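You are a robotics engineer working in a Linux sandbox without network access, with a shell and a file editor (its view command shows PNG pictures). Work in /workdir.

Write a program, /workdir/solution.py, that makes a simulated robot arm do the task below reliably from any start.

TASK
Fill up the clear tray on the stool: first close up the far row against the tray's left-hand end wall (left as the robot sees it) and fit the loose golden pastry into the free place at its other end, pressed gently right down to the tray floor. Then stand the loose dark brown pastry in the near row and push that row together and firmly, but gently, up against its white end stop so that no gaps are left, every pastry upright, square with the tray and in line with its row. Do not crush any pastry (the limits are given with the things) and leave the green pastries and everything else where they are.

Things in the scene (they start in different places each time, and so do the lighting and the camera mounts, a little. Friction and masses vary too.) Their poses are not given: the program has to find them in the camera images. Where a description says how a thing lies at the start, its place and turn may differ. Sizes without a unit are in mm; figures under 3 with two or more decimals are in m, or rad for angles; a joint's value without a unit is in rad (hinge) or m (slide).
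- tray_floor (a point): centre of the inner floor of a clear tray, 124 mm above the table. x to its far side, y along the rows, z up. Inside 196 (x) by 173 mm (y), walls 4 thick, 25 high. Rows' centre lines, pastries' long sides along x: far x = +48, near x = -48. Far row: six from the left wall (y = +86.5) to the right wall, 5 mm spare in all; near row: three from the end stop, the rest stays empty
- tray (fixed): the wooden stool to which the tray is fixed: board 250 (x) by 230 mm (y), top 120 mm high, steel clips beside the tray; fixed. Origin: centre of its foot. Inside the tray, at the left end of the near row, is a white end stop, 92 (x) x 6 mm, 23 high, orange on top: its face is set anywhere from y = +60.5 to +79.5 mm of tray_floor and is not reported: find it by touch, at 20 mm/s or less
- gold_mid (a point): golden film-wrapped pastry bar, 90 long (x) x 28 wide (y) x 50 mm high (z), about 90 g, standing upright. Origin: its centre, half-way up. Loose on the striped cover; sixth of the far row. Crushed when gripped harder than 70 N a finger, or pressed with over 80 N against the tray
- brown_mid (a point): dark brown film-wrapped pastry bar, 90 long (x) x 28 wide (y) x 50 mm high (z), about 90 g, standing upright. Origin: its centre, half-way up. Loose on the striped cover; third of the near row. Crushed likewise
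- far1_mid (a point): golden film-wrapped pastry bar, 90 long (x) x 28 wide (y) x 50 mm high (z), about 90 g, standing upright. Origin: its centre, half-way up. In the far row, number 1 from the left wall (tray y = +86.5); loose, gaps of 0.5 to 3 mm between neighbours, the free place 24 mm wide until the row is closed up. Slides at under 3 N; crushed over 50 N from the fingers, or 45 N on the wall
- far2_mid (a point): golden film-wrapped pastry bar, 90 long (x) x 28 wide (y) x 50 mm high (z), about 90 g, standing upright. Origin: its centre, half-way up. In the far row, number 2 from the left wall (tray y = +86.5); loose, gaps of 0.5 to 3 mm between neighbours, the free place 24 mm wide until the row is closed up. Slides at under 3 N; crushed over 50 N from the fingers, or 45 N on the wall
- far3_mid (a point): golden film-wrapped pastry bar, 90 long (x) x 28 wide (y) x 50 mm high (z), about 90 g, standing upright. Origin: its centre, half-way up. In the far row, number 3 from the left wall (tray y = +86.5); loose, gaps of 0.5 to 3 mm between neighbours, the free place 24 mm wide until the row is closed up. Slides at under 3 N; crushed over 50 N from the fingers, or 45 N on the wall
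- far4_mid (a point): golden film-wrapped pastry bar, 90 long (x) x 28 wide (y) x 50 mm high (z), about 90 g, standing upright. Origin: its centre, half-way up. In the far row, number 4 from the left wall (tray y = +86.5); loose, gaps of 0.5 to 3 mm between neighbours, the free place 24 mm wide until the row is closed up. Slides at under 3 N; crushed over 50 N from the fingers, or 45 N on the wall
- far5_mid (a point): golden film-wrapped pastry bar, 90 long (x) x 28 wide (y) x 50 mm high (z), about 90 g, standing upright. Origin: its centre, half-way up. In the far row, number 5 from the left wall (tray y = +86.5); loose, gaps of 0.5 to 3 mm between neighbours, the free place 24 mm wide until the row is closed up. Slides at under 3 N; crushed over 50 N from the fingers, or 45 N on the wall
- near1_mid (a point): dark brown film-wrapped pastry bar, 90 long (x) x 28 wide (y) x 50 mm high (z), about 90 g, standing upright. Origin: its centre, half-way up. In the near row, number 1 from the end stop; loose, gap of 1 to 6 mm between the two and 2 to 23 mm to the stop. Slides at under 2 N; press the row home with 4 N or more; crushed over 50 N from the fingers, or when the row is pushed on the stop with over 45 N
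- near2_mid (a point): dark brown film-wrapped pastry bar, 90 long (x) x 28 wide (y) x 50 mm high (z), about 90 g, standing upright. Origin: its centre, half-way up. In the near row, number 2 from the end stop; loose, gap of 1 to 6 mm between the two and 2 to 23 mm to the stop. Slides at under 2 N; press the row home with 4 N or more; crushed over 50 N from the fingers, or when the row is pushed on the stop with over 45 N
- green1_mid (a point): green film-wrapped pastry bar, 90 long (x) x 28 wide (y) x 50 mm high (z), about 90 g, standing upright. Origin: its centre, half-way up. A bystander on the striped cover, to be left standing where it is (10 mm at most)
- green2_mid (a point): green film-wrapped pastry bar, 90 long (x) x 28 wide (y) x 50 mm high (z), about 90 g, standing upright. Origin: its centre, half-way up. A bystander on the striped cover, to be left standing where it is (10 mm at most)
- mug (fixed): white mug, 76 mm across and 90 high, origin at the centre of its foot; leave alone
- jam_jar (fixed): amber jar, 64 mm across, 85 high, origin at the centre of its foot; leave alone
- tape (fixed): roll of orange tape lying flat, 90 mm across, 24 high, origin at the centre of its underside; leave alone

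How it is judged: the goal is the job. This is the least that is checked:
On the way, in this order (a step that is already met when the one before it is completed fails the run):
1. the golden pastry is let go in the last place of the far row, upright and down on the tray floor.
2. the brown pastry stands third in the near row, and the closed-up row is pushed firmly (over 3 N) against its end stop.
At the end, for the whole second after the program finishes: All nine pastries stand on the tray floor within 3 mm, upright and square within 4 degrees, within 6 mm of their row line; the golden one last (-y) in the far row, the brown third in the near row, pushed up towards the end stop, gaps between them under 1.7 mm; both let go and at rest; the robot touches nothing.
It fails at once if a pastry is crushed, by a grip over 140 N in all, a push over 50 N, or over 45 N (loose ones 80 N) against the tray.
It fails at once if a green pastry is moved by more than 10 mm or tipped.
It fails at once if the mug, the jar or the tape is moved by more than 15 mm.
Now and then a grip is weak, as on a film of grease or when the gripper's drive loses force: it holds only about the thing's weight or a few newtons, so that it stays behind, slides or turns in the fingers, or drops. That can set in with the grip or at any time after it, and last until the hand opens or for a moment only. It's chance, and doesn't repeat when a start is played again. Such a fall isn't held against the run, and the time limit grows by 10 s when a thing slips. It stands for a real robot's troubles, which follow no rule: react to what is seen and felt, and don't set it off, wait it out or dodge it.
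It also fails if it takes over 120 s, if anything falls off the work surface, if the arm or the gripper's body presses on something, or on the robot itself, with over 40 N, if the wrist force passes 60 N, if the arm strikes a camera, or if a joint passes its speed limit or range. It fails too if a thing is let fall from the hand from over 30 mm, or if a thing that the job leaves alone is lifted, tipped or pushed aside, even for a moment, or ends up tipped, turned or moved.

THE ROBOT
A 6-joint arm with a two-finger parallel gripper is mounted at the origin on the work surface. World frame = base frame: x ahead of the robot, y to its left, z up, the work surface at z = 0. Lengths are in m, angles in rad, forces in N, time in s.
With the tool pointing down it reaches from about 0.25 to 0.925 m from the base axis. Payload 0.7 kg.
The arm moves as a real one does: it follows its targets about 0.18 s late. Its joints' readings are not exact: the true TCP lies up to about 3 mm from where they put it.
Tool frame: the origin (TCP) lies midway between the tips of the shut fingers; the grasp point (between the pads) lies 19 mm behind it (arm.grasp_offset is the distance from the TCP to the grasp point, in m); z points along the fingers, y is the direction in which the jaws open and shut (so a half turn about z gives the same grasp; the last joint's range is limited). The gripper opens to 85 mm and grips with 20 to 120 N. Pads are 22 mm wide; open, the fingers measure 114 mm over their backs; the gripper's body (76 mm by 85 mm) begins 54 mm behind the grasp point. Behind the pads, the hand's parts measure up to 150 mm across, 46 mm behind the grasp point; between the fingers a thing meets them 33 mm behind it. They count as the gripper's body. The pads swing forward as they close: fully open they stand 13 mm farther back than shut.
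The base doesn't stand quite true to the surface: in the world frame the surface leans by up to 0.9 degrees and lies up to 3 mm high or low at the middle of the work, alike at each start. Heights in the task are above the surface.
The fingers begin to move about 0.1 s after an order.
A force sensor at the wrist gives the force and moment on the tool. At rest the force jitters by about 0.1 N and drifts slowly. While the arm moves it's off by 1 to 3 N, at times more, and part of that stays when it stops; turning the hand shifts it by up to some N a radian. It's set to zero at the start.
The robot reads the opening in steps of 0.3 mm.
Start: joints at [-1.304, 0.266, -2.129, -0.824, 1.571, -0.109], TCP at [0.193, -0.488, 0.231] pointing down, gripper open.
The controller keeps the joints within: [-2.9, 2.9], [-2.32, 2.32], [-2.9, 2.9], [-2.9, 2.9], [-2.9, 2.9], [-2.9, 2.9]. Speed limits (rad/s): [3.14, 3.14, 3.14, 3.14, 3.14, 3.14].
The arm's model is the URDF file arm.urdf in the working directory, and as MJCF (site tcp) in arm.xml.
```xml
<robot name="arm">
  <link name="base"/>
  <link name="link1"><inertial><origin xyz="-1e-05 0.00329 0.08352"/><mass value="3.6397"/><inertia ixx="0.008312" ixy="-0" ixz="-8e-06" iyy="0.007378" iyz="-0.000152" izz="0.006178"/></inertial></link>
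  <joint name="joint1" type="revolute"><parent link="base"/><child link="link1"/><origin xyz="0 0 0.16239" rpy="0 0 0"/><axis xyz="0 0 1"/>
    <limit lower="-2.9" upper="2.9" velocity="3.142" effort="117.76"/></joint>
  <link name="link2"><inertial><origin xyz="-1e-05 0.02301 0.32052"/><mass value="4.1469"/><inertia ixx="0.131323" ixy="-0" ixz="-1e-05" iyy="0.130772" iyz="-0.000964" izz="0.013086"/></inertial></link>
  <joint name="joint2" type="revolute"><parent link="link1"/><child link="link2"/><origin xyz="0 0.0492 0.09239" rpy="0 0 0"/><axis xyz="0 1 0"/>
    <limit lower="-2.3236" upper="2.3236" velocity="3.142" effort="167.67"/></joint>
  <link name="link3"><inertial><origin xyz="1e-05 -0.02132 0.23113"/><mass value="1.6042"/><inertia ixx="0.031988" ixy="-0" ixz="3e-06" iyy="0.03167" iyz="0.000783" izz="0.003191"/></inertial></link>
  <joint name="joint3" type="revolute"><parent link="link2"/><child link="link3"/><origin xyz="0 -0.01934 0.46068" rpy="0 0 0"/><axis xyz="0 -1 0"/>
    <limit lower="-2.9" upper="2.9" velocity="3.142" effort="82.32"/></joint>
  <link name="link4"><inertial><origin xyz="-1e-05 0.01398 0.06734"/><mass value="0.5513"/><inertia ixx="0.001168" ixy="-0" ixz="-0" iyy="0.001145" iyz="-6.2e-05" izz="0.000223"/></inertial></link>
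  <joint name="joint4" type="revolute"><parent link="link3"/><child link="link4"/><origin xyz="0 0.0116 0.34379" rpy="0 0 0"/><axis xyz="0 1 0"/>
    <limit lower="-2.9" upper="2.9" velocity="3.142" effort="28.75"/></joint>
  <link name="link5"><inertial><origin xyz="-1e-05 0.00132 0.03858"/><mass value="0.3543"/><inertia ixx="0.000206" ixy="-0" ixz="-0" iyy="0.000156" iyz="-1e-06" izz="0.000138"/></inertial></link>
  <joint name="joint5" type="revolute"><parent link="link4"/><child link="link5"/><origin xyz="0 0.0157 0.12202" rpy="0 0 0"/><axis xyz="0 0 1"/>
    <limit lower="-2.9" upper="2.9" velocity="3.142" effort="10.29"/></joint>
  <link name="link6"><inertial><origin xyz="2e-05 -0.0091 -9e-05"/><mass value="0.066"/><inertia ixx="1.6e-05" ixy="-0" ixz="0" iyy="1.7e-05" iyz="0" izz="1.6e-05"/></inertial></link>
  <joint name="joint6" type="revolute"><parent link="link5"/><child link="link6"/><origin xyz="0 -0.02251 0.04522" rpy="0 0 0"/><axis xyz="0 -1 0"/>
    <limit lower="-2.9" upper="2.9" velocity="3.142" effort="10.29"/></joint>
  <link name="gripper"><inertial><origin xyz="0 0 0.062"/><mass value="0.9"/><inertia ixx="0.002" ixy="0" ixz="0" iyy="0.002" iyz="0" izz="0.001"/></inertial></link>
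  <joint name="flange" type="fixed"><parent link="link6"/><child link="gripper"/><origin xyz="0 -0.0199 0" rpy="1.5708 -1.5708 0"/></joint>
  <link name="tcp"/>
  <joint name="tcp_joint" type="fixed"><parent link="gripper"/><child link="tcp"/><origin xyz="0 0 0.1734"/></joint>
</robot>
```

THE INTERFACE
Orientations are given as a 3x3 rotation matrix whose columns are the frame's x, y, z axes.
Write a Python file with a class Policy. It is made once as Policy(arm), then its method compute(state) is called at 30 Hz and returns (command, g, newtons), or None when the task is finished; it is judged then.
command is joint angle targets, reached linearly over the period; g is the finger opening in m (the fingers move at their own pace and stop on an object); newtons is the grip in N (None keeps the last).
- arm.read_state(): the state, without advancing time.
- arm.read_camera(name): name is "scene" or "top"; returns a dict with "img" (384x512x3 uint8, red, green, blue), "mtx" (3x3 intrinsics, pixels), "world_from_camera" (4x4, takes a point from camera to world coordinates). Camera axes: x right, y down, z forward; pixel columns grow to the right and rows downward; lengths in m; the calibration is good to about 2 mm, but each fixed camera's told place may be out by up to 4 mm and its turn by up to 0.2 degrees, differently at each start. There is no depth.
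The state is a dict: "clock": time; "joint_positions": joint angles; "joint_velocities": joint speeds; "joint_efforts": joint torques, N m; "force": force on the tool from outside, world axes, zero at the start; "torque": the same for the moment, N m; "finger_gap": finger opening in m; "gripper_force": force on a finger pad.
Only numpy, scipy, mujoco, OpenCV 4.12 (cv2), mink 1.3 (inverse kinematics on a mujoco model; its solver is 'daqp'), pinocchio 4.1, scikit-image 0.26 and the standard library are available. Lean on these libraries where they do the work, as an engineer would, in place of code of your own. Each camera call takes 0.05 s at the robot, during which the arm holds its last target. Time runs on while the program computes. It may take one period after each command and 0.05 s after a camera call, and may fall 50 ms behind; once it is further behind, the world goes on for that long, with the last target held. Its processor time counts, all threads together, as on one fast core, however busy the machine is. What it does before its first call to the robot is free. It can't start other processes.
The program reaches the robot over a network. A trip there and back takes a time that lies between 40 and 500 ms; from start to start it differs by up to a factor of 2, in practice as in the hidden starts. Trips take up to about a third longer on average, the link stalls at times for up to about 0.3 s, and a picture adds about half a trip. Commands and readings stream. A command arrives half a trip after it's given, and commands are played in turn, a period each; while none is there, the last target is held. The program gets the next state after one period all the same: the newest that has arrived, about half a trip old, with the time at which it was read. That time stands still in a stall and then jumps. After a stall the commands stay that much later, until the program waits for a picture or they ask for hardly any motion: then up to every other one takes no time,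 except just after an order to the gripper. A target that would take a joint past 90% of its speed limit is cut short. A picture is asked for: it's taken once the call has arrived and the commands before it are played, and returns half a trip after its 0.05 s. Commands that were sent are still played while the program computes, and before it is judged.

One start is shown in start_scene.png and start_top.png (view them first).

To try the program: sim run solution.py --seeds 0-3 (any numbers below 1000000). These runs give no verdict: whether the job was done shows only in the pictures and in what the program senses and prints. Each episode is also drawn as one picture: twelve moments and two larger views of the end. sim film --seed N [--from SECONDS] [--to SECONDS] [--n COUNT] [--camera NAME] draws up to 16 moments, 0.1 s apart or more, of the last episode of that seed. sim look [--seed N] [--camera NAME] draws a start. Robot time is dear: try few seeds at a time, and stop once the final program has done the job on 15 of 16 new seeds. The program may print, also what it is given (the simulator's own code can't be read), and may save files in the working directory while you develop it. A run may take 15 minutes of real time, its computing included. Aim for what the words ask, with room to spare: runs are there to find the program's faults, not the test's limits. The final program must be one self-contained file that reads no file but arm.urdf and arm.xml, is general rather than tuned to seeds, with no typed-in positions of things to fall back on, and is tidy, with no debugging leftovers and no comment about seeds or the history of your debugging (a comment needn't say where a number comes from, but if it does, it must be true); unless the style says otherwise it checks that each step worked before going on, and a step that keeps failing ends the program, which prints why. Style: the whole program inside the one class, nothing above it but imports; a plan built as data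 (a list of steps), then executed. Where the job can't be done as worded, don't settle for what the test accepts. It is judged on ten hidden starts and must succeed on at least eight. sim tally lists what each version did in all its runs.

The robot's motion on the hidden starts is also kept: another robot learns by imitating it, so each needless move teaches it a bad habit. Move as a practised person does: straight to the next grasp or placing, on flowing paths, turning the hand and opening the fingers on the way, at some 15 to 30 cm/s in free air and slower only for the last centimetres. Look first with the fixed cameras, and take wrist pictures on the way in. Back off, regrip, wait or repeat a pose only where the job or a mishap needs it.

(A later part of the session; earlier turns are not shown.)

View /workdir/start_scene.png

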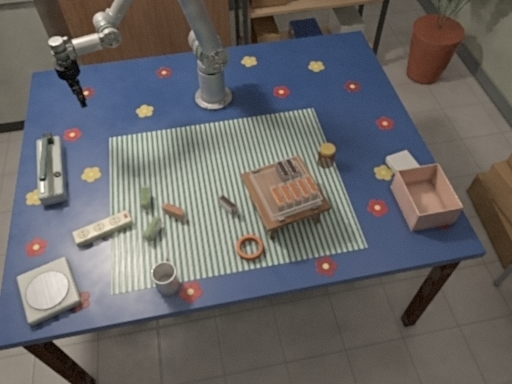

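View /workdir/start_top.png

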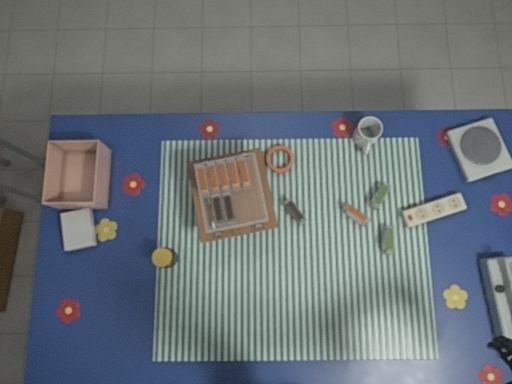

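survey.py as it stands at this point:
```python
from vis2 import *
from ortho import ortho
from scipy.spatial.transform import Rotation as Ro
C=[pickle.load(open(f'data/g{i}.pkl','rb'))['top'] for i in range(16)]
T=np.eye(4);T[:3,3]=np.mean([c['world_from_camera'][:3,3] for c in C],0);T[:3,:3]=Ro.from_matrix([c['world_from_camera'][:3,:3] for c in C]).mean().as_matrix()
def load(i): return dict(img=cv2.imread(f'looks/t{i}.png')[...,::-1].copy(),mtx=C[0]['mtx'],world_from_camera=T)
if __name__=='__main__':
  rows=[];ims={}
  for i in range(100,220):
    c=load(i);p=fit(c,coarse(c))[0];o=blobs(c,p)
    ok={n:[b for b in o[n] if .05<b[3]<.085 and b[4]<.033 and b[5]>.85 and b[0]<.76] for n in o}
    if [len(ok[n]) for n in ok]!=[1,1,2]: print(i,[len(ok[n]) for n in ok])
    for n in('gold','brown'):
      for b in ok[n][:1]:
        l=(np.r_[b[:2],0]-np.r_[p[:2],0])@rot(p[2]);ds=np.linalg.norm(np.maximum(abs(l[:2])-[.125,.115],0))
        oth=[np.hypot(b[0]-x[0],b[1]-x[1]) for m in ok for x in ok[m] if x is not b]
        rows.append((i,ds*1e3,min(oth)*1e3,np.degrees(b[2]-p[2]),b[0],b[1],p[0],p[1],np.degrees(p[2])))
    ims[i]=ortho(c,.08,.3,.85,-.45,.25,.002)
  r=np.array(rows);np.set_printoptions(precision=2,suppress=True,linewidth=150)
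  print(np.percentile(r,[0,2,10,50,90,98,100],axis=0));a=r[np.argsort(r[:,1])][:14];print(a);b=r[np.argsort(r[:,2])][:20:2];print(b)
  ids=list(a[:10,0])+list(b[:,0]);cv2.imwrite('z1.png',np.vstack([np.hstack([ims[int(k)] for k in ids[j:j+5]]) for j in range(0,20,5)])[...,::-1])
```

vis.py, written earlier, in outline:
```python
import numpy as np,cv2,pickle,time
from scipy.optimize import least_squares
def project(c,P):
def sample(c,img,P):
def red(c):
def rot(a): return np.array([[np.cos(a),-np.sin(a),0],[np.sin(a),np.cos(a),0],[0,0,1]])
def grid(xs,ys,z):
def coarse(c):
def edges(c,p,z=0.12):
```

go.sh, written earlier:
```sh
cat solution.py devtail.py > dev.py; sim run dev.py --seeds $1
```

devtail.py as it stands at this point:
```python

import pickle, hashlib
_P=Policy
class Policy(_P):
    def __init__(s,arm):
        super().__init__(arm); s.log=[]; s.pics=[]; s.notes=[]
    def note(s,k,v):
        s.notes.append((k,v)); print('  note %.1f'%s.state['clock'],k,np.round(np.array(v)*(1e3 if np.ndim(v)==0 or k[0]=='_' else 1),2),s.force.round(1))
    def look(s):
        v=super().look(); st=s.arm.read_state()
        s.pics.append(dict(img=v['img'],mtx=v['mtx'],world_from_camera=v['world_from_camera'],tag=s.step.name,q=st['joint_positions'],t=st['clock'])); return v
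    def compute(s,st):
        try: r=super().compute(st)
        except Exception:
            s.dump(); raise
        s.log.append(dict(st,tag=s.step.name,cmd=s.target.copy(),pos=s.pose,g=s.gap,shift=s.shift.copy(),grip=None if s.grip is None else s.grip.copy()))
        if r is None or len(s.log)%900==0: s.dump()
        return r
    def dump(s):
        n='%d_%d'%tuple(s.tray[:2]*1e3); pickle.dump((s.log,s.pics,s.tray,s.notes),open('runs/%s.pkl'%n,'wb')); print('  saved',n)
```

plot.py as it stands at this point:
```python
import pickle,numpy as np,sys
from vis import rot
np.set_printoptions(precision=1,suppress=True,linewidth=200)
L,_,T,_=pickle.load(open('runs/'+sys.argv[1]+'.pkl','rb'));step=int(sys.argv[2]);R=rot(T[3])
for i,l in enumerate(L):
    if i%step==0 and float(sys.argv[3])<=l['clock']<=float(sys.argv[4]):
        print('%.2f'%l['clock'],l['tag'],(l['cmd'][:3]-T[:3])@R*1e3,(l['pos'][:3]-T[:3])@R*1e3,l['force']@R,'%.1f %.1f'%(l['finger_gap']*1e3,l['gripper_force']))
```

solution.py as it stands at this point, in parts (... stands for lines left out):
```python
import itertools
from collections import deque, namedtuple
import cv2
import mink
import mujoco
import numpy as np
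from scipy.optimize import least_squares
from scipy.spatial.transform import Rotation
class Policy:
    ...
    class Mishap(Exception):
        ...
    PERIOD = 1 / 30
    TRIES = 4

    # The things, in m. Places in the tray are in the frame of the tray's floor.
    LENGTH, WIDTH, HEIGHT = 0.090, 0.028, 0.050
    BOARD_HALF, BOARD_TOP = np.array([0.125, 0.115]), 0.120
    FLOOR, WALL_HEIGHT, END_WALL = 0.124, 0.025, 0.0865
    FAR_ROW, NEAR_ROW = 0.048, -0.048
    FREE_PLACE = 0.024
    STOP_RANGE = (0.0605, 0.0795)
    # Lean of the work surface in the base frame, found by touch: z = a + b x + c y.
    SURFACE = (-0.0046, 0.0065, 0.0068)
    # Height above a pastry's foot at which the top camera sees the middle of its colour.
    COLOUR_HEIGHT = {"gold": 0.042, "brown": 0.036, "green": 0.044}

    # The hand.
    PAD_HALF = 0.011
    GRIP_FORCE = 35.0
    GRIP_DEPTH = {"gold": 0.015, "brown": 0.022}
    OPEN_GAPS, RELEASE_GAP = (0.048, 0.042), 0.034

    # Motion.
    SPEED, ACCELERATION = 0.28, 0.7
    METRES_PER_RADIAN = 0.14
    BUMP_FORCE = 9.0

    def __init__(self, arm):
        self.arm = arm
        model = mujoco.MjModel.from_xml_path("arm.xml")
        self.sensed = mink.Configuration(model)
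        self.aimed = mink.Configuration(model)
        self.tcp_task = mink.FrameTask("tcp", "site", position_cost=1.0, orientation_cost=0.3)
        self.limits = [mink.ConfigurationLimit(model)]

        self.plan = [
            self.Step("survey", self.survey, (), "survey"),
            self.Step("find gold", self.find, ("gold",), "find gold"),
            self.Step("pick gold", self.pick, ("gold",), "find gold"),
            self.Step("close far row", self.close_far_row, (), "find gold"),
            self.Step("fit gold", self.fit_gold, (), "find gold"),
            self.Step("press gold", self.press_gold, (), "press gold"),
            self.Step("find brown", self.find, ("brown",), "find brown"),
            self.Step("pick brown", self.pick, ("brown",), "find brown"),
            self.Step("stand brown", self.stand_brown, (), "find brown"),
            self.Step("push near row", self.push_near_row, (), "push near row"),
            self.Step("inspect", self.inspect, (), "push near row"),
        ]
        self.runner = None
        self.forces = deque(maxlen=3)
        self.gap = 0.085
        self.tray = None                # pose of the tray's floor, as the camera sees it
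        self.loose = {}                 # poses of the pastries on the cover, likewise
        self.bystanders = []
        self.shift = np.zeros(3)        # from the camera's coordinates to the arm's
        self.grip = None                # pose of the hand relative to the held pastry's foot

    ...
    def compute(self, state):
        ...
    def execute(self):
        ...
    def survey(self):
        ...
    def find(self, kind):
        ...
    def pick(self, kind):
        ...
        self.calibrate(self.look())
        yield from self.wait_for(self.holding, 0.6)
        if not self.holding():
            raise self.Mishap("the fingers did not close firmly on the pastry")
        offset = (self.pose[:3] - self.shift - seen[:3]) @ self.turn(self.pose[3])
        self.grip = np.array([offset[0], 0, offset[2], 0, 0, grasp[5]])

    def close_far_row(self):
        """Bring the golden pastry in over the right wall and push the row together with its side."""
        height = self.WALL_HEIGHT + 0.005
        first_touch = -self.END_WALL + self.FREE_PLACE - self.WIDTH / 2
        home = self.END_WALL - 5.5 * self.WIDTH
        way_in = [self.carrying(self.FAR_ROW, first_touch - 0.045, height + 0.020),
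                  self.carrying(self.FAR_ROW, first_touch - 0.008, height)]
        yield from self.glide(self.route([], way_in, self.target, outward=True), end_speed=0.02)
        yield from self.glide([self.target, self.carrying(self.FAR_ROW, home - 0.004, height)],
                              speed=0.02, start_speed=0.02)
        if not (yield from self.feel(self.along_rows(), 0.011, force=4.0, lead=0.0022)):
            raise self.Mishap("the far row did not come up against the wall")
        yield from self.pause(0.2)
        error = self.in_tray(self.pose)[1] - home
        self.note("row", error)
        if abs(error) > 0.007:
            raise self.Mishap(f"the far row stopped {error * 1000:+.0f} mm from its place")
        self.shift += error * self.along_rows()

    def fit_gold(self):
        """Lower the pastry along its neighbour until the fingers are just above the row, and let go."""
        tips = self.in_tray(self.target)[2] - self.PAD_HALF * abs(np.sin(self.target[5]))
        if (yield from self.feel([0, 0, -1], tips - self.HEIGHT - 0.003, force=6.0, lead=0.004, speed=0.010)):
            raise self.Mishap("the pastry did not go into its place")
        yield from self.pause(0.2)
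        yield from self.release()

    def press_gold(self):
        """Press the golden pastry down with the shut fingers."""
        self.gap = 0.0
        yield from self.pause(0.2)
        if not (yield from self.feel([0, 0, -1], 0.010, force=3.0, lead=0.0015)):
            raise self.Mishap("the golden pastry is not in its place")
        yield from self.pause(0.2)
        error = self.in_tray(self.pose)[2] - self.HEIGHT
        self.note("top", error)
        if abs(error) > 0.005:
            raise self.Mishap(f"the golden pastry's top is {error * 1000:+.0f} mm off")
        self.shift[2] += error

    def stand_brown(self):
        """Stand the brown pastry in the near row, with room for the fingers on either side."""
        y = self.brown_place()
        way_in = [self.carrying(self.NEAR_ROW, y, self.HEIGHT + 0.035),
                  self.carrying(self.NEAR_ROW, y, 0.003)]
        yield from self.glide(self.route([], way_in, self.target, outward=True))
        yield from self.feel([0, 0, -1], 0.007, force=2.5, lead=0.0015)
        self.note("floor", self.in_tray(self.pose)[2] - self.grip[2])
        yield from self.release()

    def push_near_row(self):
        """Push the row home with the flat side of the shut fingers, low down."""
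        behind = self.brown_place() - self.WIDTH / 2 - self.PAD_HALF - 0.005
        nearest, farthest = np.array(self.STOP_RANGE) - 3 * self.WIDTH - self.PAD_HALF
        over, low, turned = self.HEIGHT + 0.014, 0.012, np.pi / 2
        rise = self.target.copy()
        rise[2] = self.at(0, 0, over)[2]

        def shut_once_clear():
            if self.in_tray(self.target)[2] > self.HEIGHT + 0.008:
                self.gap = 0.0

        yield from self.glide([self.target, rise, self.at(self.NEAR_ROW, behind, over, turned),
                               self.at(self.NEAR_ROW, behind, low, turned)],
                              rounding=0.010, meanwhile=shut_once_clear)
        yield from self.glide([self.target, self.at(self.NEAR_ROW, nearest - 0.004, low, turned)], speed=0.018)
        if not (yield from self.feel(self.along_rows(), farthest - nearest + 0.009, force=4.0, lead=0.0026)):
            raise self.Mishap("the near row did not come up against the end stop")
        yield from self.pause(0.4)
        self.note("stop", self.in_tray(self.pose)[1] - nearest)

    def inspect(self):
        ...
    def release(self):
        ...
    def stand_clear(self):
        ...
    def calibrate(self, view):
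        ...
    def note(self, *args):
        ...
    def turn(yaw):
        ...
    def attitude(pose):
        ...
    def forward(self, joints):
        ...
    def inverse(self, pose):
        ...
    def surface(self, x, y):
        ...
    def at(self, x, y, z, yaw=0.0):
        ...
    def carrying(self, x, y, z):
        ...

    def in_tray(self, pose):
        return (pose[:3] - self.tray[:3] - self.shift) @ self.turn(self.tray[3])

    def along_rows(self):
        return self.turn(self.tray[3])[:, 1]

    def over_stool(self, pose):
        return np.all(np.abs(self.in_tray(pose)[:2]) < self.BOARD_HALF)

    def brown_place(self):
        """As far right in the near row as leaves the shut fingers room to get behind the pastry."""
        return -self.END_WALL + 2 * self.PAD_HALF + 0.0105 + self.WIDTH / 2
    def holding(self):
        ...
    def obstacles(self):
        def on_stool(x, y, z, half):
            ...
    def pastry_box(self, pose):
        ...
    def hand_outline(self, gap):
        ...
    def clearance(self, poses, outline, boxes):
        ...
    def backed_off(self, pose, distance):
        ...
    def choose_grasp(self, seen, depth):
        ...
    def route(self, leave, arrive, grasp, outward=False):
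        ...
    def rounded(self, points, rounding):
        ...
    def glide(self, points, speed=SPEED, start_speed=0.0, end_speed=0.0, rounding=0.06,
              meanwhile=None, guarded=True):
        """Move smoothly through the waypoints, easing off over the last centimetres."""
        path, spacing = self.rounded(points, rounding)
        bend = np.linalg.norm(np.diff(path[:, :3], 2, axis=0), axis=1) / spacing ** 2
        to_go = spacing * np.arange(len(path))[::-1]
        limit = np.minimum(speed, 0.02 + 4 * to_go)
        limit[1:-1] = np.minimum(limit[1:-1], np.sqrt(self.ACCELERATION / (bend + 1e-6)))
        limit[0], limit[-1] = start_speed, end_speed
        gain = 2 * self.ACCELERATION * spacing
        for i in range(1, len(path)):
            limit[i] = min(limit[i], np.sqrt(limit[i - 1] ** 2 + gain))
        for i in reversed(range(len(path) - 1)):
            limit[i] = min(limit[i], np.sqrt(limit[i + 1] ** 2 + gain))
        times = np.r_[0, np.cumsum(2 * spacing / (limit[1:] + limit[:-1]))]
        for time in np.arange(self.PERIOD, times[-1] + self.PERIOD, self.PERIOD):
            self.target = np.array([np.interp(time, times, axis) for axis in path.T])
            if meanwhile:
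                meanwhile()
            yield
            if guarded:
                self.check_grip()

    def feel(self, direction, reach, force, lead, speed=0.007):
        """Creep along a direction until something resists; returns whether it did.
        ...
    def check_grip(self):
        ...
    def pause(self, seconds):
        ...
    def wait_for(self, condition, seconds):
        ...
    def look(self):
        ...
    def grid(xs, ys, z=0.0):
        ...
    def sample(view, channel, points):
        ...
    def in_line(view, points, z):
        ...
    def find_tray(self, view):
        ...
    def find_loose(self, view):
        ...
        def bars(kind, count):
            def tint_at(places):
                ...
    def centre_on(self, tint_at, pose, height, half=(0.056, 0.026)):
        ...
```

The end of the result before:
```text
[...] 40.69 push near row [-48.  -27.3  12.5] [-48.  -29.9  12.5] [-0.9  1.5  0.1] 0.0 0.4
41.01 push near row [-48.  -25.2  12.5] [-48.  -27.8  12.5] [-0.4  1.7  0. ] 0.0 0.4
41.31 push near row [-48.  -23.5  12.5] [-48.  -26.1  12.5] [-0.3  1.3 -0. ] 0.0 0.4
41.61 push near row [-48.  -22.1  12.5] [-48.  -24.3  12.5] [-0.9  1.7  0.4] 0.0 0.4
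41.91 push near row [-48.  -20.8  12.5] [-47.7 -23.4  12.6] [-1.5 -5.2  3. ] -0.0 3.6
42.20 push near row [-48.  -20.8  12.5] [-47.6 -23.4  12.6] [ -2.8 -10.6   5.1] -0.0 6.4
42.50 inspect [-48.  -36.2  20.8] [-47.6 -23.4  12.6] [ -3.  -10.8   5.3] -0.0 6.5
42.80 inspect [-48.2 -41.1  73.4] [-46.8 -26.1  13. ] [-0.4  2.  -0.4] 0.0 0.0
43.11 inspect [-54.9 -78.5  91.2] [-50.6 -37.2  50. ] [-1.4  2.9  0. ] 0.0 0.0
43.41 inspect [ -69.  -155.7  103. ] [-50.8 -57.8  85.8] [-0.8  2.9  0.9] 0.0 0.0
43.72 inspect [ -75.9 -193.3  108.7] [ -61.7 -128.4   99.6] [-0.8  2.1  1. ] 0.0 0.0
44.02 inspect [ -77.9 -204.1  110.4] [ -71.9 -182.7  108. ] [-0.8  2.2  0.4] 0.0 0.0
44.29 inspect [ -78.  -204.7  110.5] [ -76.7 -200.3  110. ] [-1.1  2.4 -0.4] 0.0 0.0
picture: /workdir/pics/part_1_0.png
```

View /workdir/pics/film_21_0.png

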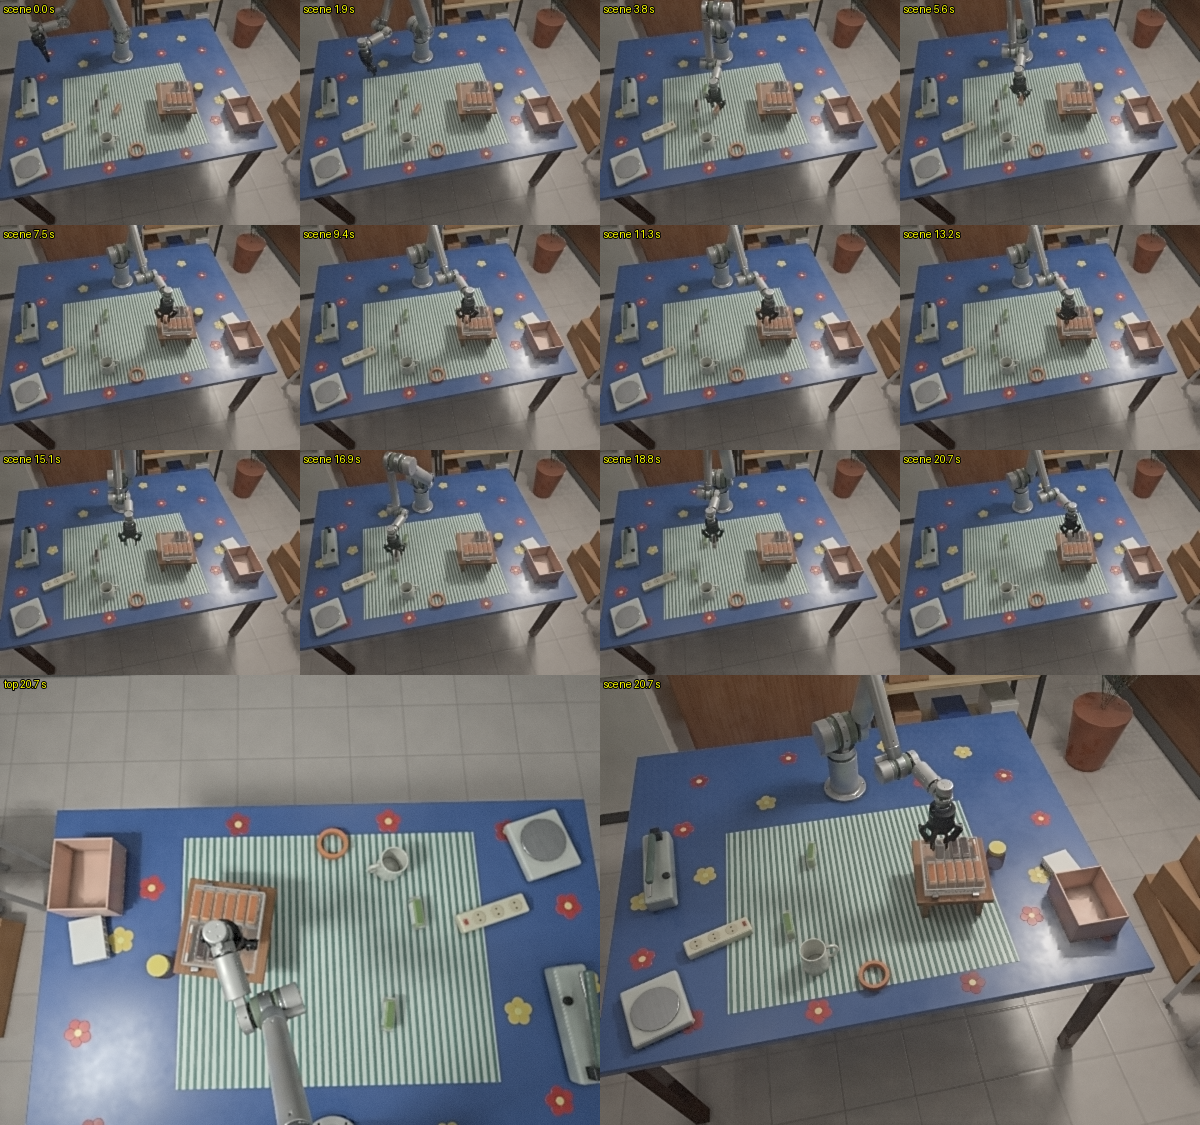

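```bash
cd /workdir; cat > t1.py <<'E'
import numpy as np,pickle,cv2,solution
from survey import load
class Arm:
    def read_camera(s,n): return s.c
ims=[]
for i in range(16):
    a=Arm();a.c=pickle.load(open(f'data/g{i}.pkl','rb'))['top'];p=solution.Policy(a);list(p.survey());v=p.look();q=p.loose['brown']
    G=p.grid(np.arange(.065,-.065,-.0005),np.arange(.035,-.035,-.0005),.036)@p.turn(q[3]).T+q[:3]
    im=p.sample(v,'img',G);r=p.sample(v,'red',G);r=np.clip((r-np.percentile(r,20))*1200+30,0,255).astype('u1')
    im=np.hstack([im,np.dstack([r]*3)]);im[[130-68,130+68],::4]=(255,0,0);ims.append(im)
L,P,T,_=pickle.load(open('runs/501_285.pkl','rb'));w=[]
for d in P[1:]:
    from vis import project
    pose=p.forward(d['q']);u,v=project(d,pose[:3]+[0,0,.24]).astype(int);w.append(cv2.resize(d['img'][v-32:v+33,u-35:u+35],(280,260),interpolation=cv2.INTER_CUBIC))
ims+=[w[0]*0]*(2)+w+[w[0]*0]*3
cv2.imwrite('z1.png',np.vstack([np.hstack(ims[j:j+6]) for j in range(0,24,6)])[...,::-1])
E
python t1.py
```

View /workdir/z1.png

```bash
cd /workdir; cat > ident2.py <<'E'
import pickle,numpy as np,mujoco,solution
from scipy.optimize import least_squares
np.set_printoptions(precision=2,suppress=True,linewidth=200)
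p=solution.Policy(None);m=p.aimed.model;d=mujoco.MjData(m)
for name in('log2.pkl','runs/501_285.pkl'):
  L=pickle.load(open(name,'rb'))[0];p.aimed.update(L[0]['joint_positions'])
  QC=np.array([p.inverse(np.r_[l['cmd'],0,0][:6]).copy() for l in L]);Q=np.array([l['joint_positions'] for l in L]);V=np.array([l['joint_velocities'] for l in L]);t=np.array([l['clock'] for l in L])
  tau=[]
  for l in L:
    d.qpos[:]=l['joint_positions'];mujoco.mj_forward(m,d);tau.append(l['joint_efforts']-d.qfrc_bias)
  tau=np.array(tau)
  A=np.gradient(V,axis=0)*30
  for j in range(6):
    k=(abs(V[:,j])>.01)&(abs(V[:,j])<.15)&(abs(A[:,j])<.15);print(name,j,'Fc+ %.2f Fc- %.2f'%(np.median(tau[k&(V[:,j]>0),j]),np.median(tau[k&(V[:,j]<0),j])))
  if name=='log2.pkl':
    for a,b in((520,556),(560,600),(1020,1056),(338,374)):
      print(a,b)
      for i in range(a,b,3):print('  ',(QC[i-12]-Q[i])[:4]*1e3,tau[i,:4])
E
python ident2.py 2>/dev/null
```

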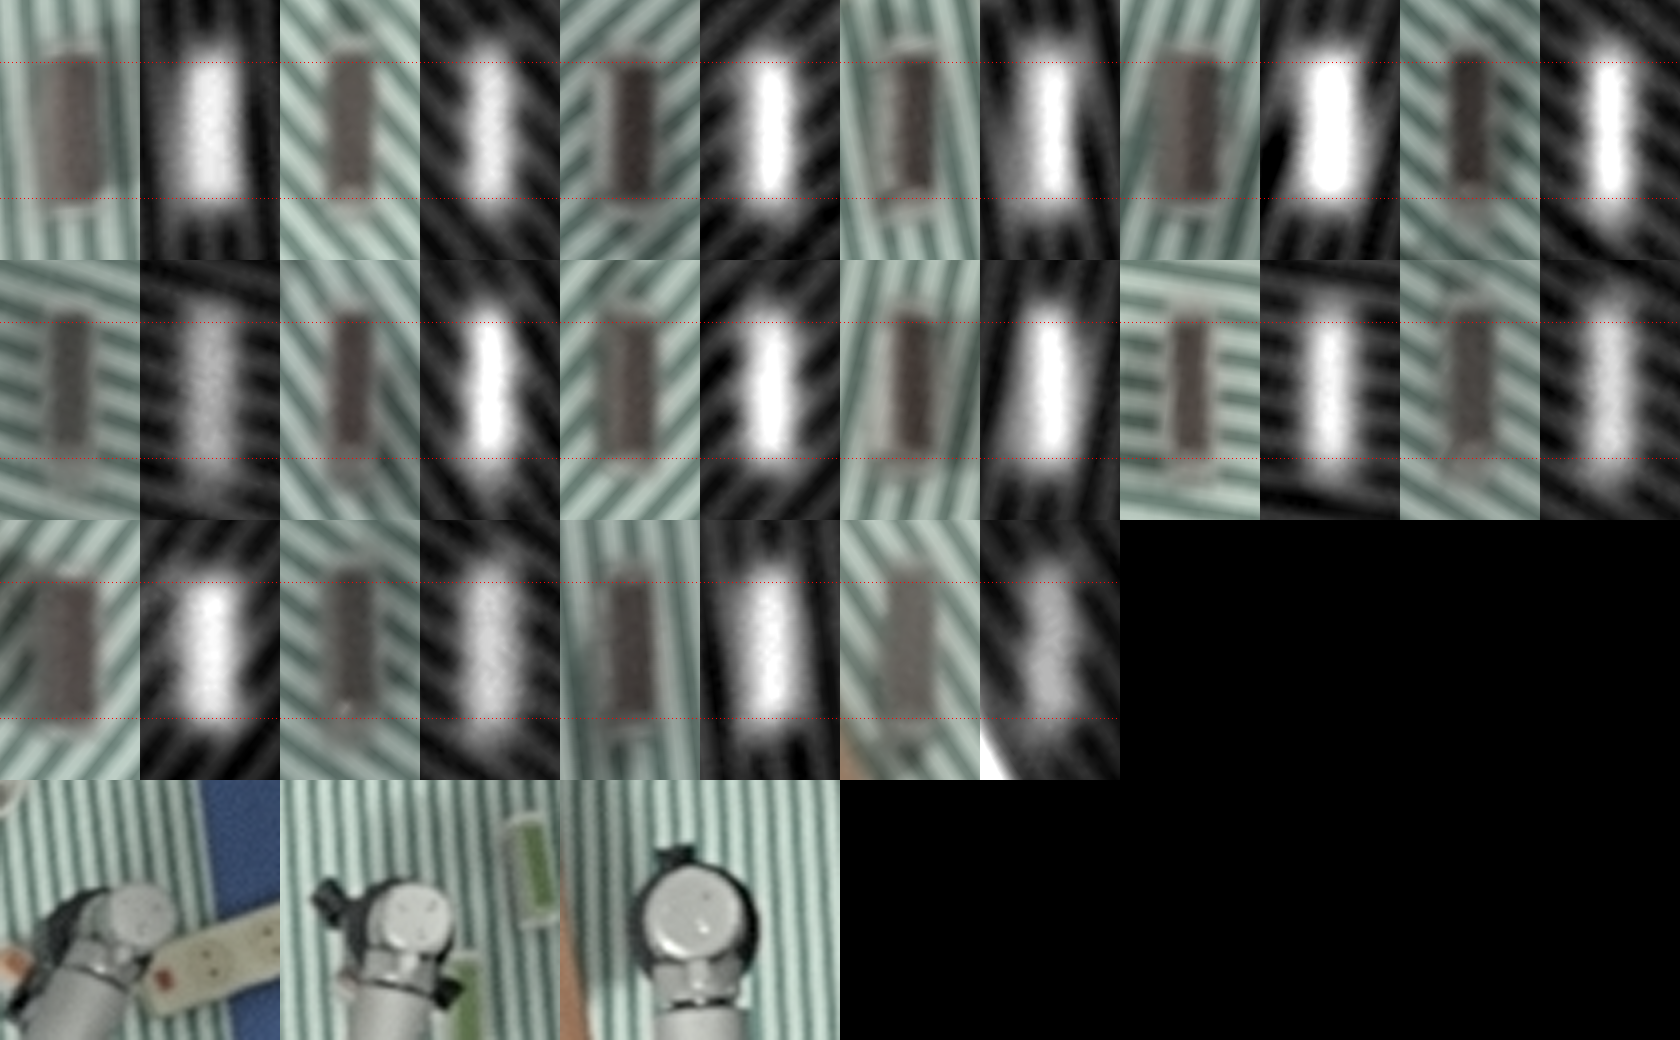

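```text
log2.pkl 0 Fc+ -1.62 Fc- -6.83
log2.pkl 1 Fc+ 10.08 Fc- -9.29
log2.pkl 2 Fc+ 4.52 Fc- -4.35
log2.pkl 3 Fc+ 0.97 Fc- -1.06
log2.pkl 4 Fc+ nan Fc- 0.32
log2.pkl 5 Fc+ 0.53 Fc- -0.41
520 556
   [ 1.67  0.15  0.44 -0.6 ] [10.84  9.45  5.46  0.49]
   [ 1.66  0.15  0.42 -0.61] [10.79  9.49  5.44  0.5 ]
   [ 1.68  0.16  0.42 -0.63] [10.76  9.47  5.45  0.52]
   [ 1.67  0.14  0.42 -0.59] [10.67  9.53  5.51  0.42]
   [ 1.66  0.15  0.43 -0.65] [10.84  9.55  5.46  0.54]
   [ 1.67  0.15  0.44 -0.63] [10.73  9.55  5.37  0.52]
   [ 1.67  0.17  0.43 -0.63] [9.91 9.15 5.07 0.53]
   [ 0.47 -0.2  -0.44 -1.12] [7.37 8.11 4.08 0.29]
   [-1.9  -0.92 -2.16 -2.13] [3.99 6.76 2.65 0.02]
   [-3.71 -1.46 -3.47 -2.93] [ 1.61  5.74  1.16 -0.25]
   [-3.87 -1.49 -3.57 -2.97] [ 1.48  5.63  0.87 -0.32]
   [-3.88 -1.51 -3.57 -2.98] [ 1.44  5.51  0.82 -0.41]
560 600
   [-3.85 -1.5  -3.57 -2.97] [ 1.47  5.66  0.84 -0.45]
   [-3.87 -1.49 -3.58 -2.95] [ 1.49  6.48  0.48 -0.59]
   [-3.88 -0.98 -3.88 -3.76] [ 1.43  7.66  0.2  -0.88]
   [-3.86 -0.49 -4.17 -4.56] [ 1.42  8.85 -0.1  -1.14]
   [-3.86  0.02 -4.48 -5.38] [ 1.46 10.03 -0.52 -1.49]
   [-3.88  0.51 -4.76 -5.86] [ 1.43 10.42 -0.8  -1.57]
   [-3.87  0.51 -5.06 -6.17] [ 1.47  9.54 -0.98 -1.61]
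   [-3.86  0.31 -5.36 -6.19] [ 1.46  9.49 -1.39 -1.64]
   [-3.85  0.32 -5.62 -6.36] [ 1.45  9.57 -1.78 -1.77]
   [-3.86  0.62 -5.92 -6.89] [ 1.42  9.55 -1.89 -1.74]
   [-3.84  0.35 -6.2  -6.74] [ 1.48  9.54 -2.48 -1.77]
   [-3.85  0.51 -6.51 -7.05] [ 1.44  9.51 -2.77 -1.82]
   [-3.84  0.44 -6.78 -7.1 ] [ 1.44  9.5  -3.04 -1.98]
   [-3.84  0.4  -7.07 -7.14] [ 1.44  9.57 -3.5  -2.05]
1020 1056
   [ 0.42 -0.05  0.15  0.  ] [-3.72 -9.7   4.23  1.01]
   [ 0.43 -0.06  0.1  -0.01] [-3.38 -9.83  4.32  1.02]
   [ 0.44 -0.07  0.08 -0.01] [-3.37 -9.86  4.29  1.06]
   [ 0.44 -0.05  0.04 -0.02] [-2.94 -9.66  4.29  1.01]
   [ 0.45  0.28 -0.15 -0.54] [-2.49 -8.5   4.11  0.74]
   [ 0.44  0.81 -0.41 -1.33] [-2.27 -6.8   3.56  0.3 ]
   [ 0.45  1.31 -0.7  -2.13] [-2.02 -5.48  3.26 -0.02]
   [ 0.42  1.81 -0.98 -2.92] [-1.67 -2.13  2.34 -0.91]
   [ 0.44  2.36 -1.26 -3.71] [-1.51 -1.25  2.08 -1.16]
   [ 0.44  2.86 -1.52 -1.96] [-1.09  3.74  0.78 -1.09]
   [ 0.43  3.37 -1.82 -1.32] [-0.81  8.07 -0.42 -1.02]
   [ 0.42  3.89 -2.1  -1.25] [-0.62 10.97 -1.26 -1.08]
338 374
   [-0.02 -0.36 -0.01  0.01] [ 6.62  8.95 -4.27 -1.12]
   [-0.01 -0.35 -0.04 -0.01] [ 6.49  8.97 -4.27 -1.18]
   [-0.01 -0.35 -0.03 -0.01] [ 6.57  9.01 -4.26 -1.17]
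   [ 0.   -0.37 -0.04  0.01] [ 7.04  9.24 -4.   -1.11]
   [ 0.44 -0.16  0.35  0.19] [ 7.78  9.61 -3.62 -1.03]
   [0.25 0.03 0.74 0.4 ] [ 6.44  9.87 -3.07 -0.93]
   [0.05 0.23 1.1  0.56] [ 6.68 10.51 -2.1  -0.84]
   [-0.05  0.01  1.5   0.75] [ 6.64  8.89 -1.03 -0.57]
   [-0.07 -0.3   1.88  0.93] [ 6.63  8.83  0.2  -0.36]
   [ 0.03 -0.21  2.25  1.12] [ 6.64  8.97  1.34 -0.16]
   [ 0.13 -0.12  2.64  1.3 ] [6.65 9.04 2.72 0.05]
   [ 0.08 -0.01  3.02  1.49] [6.69 9.09 4.86 0.44]
runs/501_285.pkl 0 Fc+ 7.03 Fc- -6.85
runs/501_285.pkl 1 Fc+ 9.95 Fc- -9.47
runs/501_285.pkl 2 Fc+ 4.39 Fc- -4.49
runs/501_285.pkl 3 Fc+ 1.05 Fc- -1.27
runs/501_285.pkl 4 Fc+ nan Fc- 0.93
runs/501_285.pkl 5 Fc+ 0.53 Fc- -0.54
```

```bash
cd /workdir; cat > ed.py <<'E'
import re
def rep(s,name,new):
    a=s.index('    def '+name+'(');m=re.search(r'\n    (def |@|# ---)',s[a+10:]);b=a+10+m.start()+1 if m else len(s)
    return s[:a]+new.strip('\n')+'\n'+('\n' if m else '')+s[b:]
def sub(s,a,b):
    assert s.count(a)==1,(s.count(a),a);return s.replace(a,b)
E
python - <<'E'
from ed import *
s=open('solution.py').read()
s=rep(s,'close_far_row','''
    def close_far_row(self):
        """Bring the golden pastry in over the right wall and push the row along with its side."""
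        height = self.WALL_HEIGHT + 0.005
        start = -self.END_WALL + self.FREE_PLACE - self.WIDTH / 2 - 0.007
        way_in = [self.carrying(self.FAR_ROW, start - 0.035, height + 0.020),
                  self.carrying(self.FAR_ROW, start, height)]
        yield from self.glide(self.route([], way_in, self.target, outward=True), end_speed=0.02)
        reach = self.LAST_PLACE - 0.0017 - start
        if (yield from self.feel(self.along_rows(), reach, force=4.5, lead=0.0025, run_up=reach - 0.002)):
            self.learn_row_end()
            yield from self.ease_off(self.along_rows(), 0.0015)

    def learn_row_end(self):
        """The held pastry lies against the closed row: correct the tray's place by it."""
        error = self.in_tray(self.pose)[1] - self.LAST_PLACE
        self.note("row", error)
        if abs(error) > 0.007:
            raise self.Mishap(f"the far row stopped {error * 1000:+.0f} mm from its place")
        self.shift += error * self.along_rows()
''')
s=rep(s,'fit_gold','''
    def fit_gold(self):
        """Lower the pastry until the fingers are just above the row, push the row home and let go."""
        for attempt in range(3):
            tips = self.in_tray(self.target)[2] - self.PAD_HALF * abs(np.sin(self.target[5]))
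            if not (yield from self.feel(self.DOWN, tips - self.HEIGHT - 0.003, force=3.0, lead=0.003)):
                break
            print("The golden pastry landed on the tray's rim.")
            yield from self.ease_off(self.DOWN, 0.004)
            if attempt == 0 and (yield from self.feel(self.along_rows(), 0.010, force=4.5, lead=0.0022)):
                self.learn_row_end()
                yield from self.ease_off(self.along_rows(), 0.0015)
            else:
                yield from self.glide([self.target, self.target - np.r_[0.004 * self.across_rows(), 0, 0, 0]])
        else:
            raise self.Mishap("the pastry does not go into its place")
        if not (yield from self.feel(self.along_rows(), 0.008, force=4.0, lead=0.002)):
            raise self.Mishap("the far row did not come up against the wall")
        self.learn_row_end()
        self.target[:2] = self.pose[:2]
        yield from self.pause(0.2)
        yield from self.release()
''')
s=rep(s,'stand_brown','''
    def stand_brown(self):
        """Stand the brown pastry in the near row, with room for the fingers on either side."""
        y = self.brown_place()
        way_in = [self.carrying(self.NEAR_ROW - 0.003, y, self.HEIGHT + 0.040),
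                  self.carrying(self.NEAR_ROW - 0.002, y, self.HEIGHT - 0.004),
                  self.carrying(self.NEAR_ROW + 0.0005, y, self.WALL_HEIGHT + 0.003)]
        yield from self.glide(self.route([], way_in, self.target, outward=True))
        for _ in range(3):
            reach = self.in_tray(self.target)[2] - self.grip[2] - self.WALL_HEIGHT + 0.004
            if not (yield from self.feel(self.DOWN, reach, force=3.0, lead=0.003)):
                break
            print("The brown pastry landed on the tray's rim.")
            yield from self.ease_off(self.DOWN, 0.003)
            yield from self.glide([self.target, self.target + np.r_[0.004 * self.across_rows(), 0, 0, 0]])
        else:
            raise self.Mishap("the pastry does not go into the near row")
        height = self.in_tray(self.target)[2] - self.grip[2]
        yield from self.feel(self.DOWN, height + 0.004, force=2.5, lead=0.0018, run_up=height - 0.002)
        self.note("floor", self.in_tray(self.pose)[2] - self.grip[2])
        self.target[2] = self.pose[2]
        yield from self.release()
''')
s=sub(s,'''        yield from self.glide([self.target, self.at(self.NEAR_ROW, nearest - 0.004, low, turned)], speed=0.018)
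        if not (yield from self.feel(self.along_rows(), farthest - nearest + 0.009, force=4.0, lead=0.0026)):''','''        if not (yield from self.feel(self.along_rows(), farthest + 0.005 - behind, force=4.0, lead=0.003,
                                     run_up=nearest - behind)):''')
s=rep(s,'feel','''
    def feel(self, direction, reach, force, lead, run_up=0.0):
        """Creep along a direction until something resists with that force; returns whether it did.

        Readings come late, so beyond the run-up, in which nothing firm is expected, the target is
        kept within `lead` of the last known position. That bounds how hard the arm can press
        before it hears of the contact.
        """
        start, gone, slack = self.target.copy(), 0.0, 0.0
        unloaded = -self.force @ direction
        progress = deque(maxlen=12)
        while True:
            progress.append((self.pose[:3] - start[:3]) @ direction)
            resistance = -self.force @ direction
            if len(progress) < progress.maxlen:
                unloaded += 0.25 * (resistance - unloaded)
            if resistance > min(unloaded, self.SENSOR_OFFSET) + force:
                return True
            stuck = len(progress) == progress.maxlen and abs(progress[-1] - progress[0]) < 0.0002
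            if gone >= reach and (stuck or progress[-1] > reach - lead + 0.0005):
                return False
            slack = max(slack + (0.002 if stuck else -0.001) * self.PERIOD, 0)
            speed = self.RUN_UP_SPEED if gone < run_up else self.CREEP_SPEED
            gone = max(gone, min(gone + speed * self.PERIOD, max(progress[-1] + lead + slack, run_up), reach))
            self.target = start + np.r_[gone * direction, 0, 0, 0]
            yield
            self.check_grip()

    def ease_off(self, direction, distance):
        """Come off a contact by a small distance. Under load the joints stick unless first overdriven."""
        contact = self.target + np.r_[(self.pose[:3] - self.target[:3]) @ direction * direction, 0, 0, 0]
        stick = self.JOINT_STICK * np.hypot(*contact[:2])
        for back, seconds in ((distance + stick, 0.2), (distance, 0.5)):
            self.target = contact - np.r_[back * direction, 0, 0, 0]
            yield from self.pause(seconds)
''')
s=sub(s,'self.feel([0, 0, -1], 0.010, force=3.0, lead=0.0015)','self.feel(self.DOWN, 0.010, force=3.0, lead=0.0018)')
s=sub(s,'''    def over_stool(''','''    def across_rows(self):
        return self.turn(self.tray[3])[:, 0]

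    def over_stool(''')
s=sub(s,'    FREE_PLACE = 0.024\n','    FREE_PLACE, LAST_PLACE = 0.024, END_WALL - 5.5 * WIDTH\n')
s=sub(s,'    BUMP_FORCE = 9.0\n','''    RUN_UP_SPEED, CREEP_SPEED = 0.018, 0.008
    JOINT_STICK = 0.008                 # rad that a target must turn back before a loaded joint follows
    SENSOR_OFFSET = 3.5                 # N that the wrist sensor may show with nothing touching
    BUMP_FORCE = 10.0
    DOWN = np.array([0.0, 0.0, -1.0])
''')
s=sub(s,'GRIP_FORCE = 35.0','GRIP_FORCE = 30.0')
s=sub(s,'''            if guarded:
                self.check_grip()
''','''            if guarded:
                self.check_grip()
                if time > 1.0 and np.linalg.norm(self.force) > self.BUMP_FORCE:
                    raise self.Mishap("the hand ran into something")
''')
open('solution.py','w').write(s)
E
cat > devtail.py <<'E'

import pickle
_P=Policy
class Policy(_P):
    def __init__(s,arm):
        super().__init__(arm); s.q=[]; s.fh=None
    def note(s,k,v):
        s.q.append(('note',(k,v)))
        if k not in('gold','brown','green','mug'): print('  note %.1f'%s.state['clock'],k,np.round(np.array(v)*(1e3 if np.ndim(v)==0 or k[0]=='_' else 1),2),s.force.round(1))
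    def look(s):
        v=super().look(); st=s.arm.read_state()
        s.q.append(('pic',dict(img=v['img'],mtx=v['mtx'],world_from_camera=v['world_from_camera'],tag=s.step.name,q=st['joint_positions'],t=st['clock'],shift=s.shift.copy()))); return v
    def compute(s,st):
        r=super().compute(st)
        s.q.append(('log',dict(st,tag=s.step.name,cmd=s.target.copy(),pos=s.pose,g=s.gap,shift=s.shift.copy(),grip=None if s.grip is None else s.grip.copy())))
        if s.fh is None and s.tray is not None:
            n='%d_%d'%tuple(s.tray[:2]*1e3); s.fh=open('runs/%s.pkl'%n,'wb'); s.q.append(('tray',s.tray)); print('  log',n)
        if s.fh:
            for x in s.q: pickle.dump(x,s.fh)
            s.q=[]; s.fh.flush()
        return r
E
cat > rd.py <<'E'
import pickle
def rd(n):
    o=dict(log=[],pic=[],tray=[],note=[]);f=open(n if '/' in n else 'runs/'+n+'.pkl','rb')
    try:
        while 1:k,v=pickle.load(f);o[k].append(v)
    except EOFError:pass
    return o['log'],o['pic'],o['tray'][0],o['note']
E
sed -i "s/^L,_,T,_=pickle.load(open('runs\/'+sys.argv\[1\]+'.pkl','rb'))/from rd import rd;L,_,T,_=rd(sys.argv[1])/" plot.py; mv runs/501_285.pkl old1.pkl; sh go.sh 0,2,3
```

```text
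seed 0: ran (36.54 s, 0.71 s of it while the program computed)
  peaks (forces smoothed over 0.04 s; joint_speed as a share of its limit): {'wrist_N': 22.1, 'joint_speed': 0.24}
  printed:
      log 559_263
      note 10.9 row -0.32 [-1.9 -5.   0.3]
      note 13.3 top -0.04 [-4.4 -2.2  7. ]
    The brown pastry landed on the tray's rim.
    The brown pastry landed on the tray's rim.
    The brown pastry landed on the tray's rim.
    27.1 s, stand brown: the pastry does not go into the near row
    31.4 s, find brown: no brown pastry is seen standing on the cover
    32.6 s, find brown: no brown pastry is seen standing on the cover
    33.9 s, find brown: no brown pastry is seen standing on the cover
    35.0 s, find brown: no brown pastry is seen standing on the cover
    Giving up: 'find brown' failed 4 times.
seed 2: ran (36.05 s, 0.24 s of it while the program computed)
  peaks (forces smoothed over 0.04 s; joint_speed as a share of its limit): {'wrist_N': 23.58, 'joint_speed': 0.62}
  printed:
      log 561_268
      note 11.4 row 0.67 [-1.  -4.  -1.2]
      note 14.0 top 0.01 [-3.2 -2.9  8. ]
      note 24.0 floor 0.1 [-0.8 -0.   1.7]
      note 32.2 stop 16.69 [ -6.6 -14.3   8.5]
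    The tray is filled.
seed 3: ran (40.33 s, 0.61 s of it while the program computed)
  peaks (forces smoothed over 0.04 s; joint_speed as a share of its limit): {'wrist_N': 18.14, 'joint_speed': 0.4}
  printed:
      log 479_158
    The golden pastry landed on the tray's rim.
      note 11.7 row 3.45 [-0.3 -4.8 -0.8]
      note 15.6 row -0.04 [ 0.1 -4.4 -0.8]
      note 17.7 top 0.03 [-1.9  0.3  5.1]
    The brown pastry landed on the tray's rim.
    The brown pastry landed on the tray's rim.
    The brown pastry landed on the tray's rim.
    31.4 s, stand brown: the pastry does not go into the near row
    35.1 s, find brown: no brown pastry is seen standing on the cover
    36.3 s, find brown: no brown pastry is seen standing on the cover
    37.6 s, find brown: no brown pastry is seen standing on the cover
    38.8 s, find brown: no brown pastry is seen standing on the cover
    Giving up: 'find brown' failed 4 times.
seed 0 drawn, picture: /workdir/pics/film_24_0.png
seed 2 drawn, picture: /workdir/pics/film_24_2.png
seed 3 drawn, picture: /workdir/pics/film_24_3.png
3 run
```

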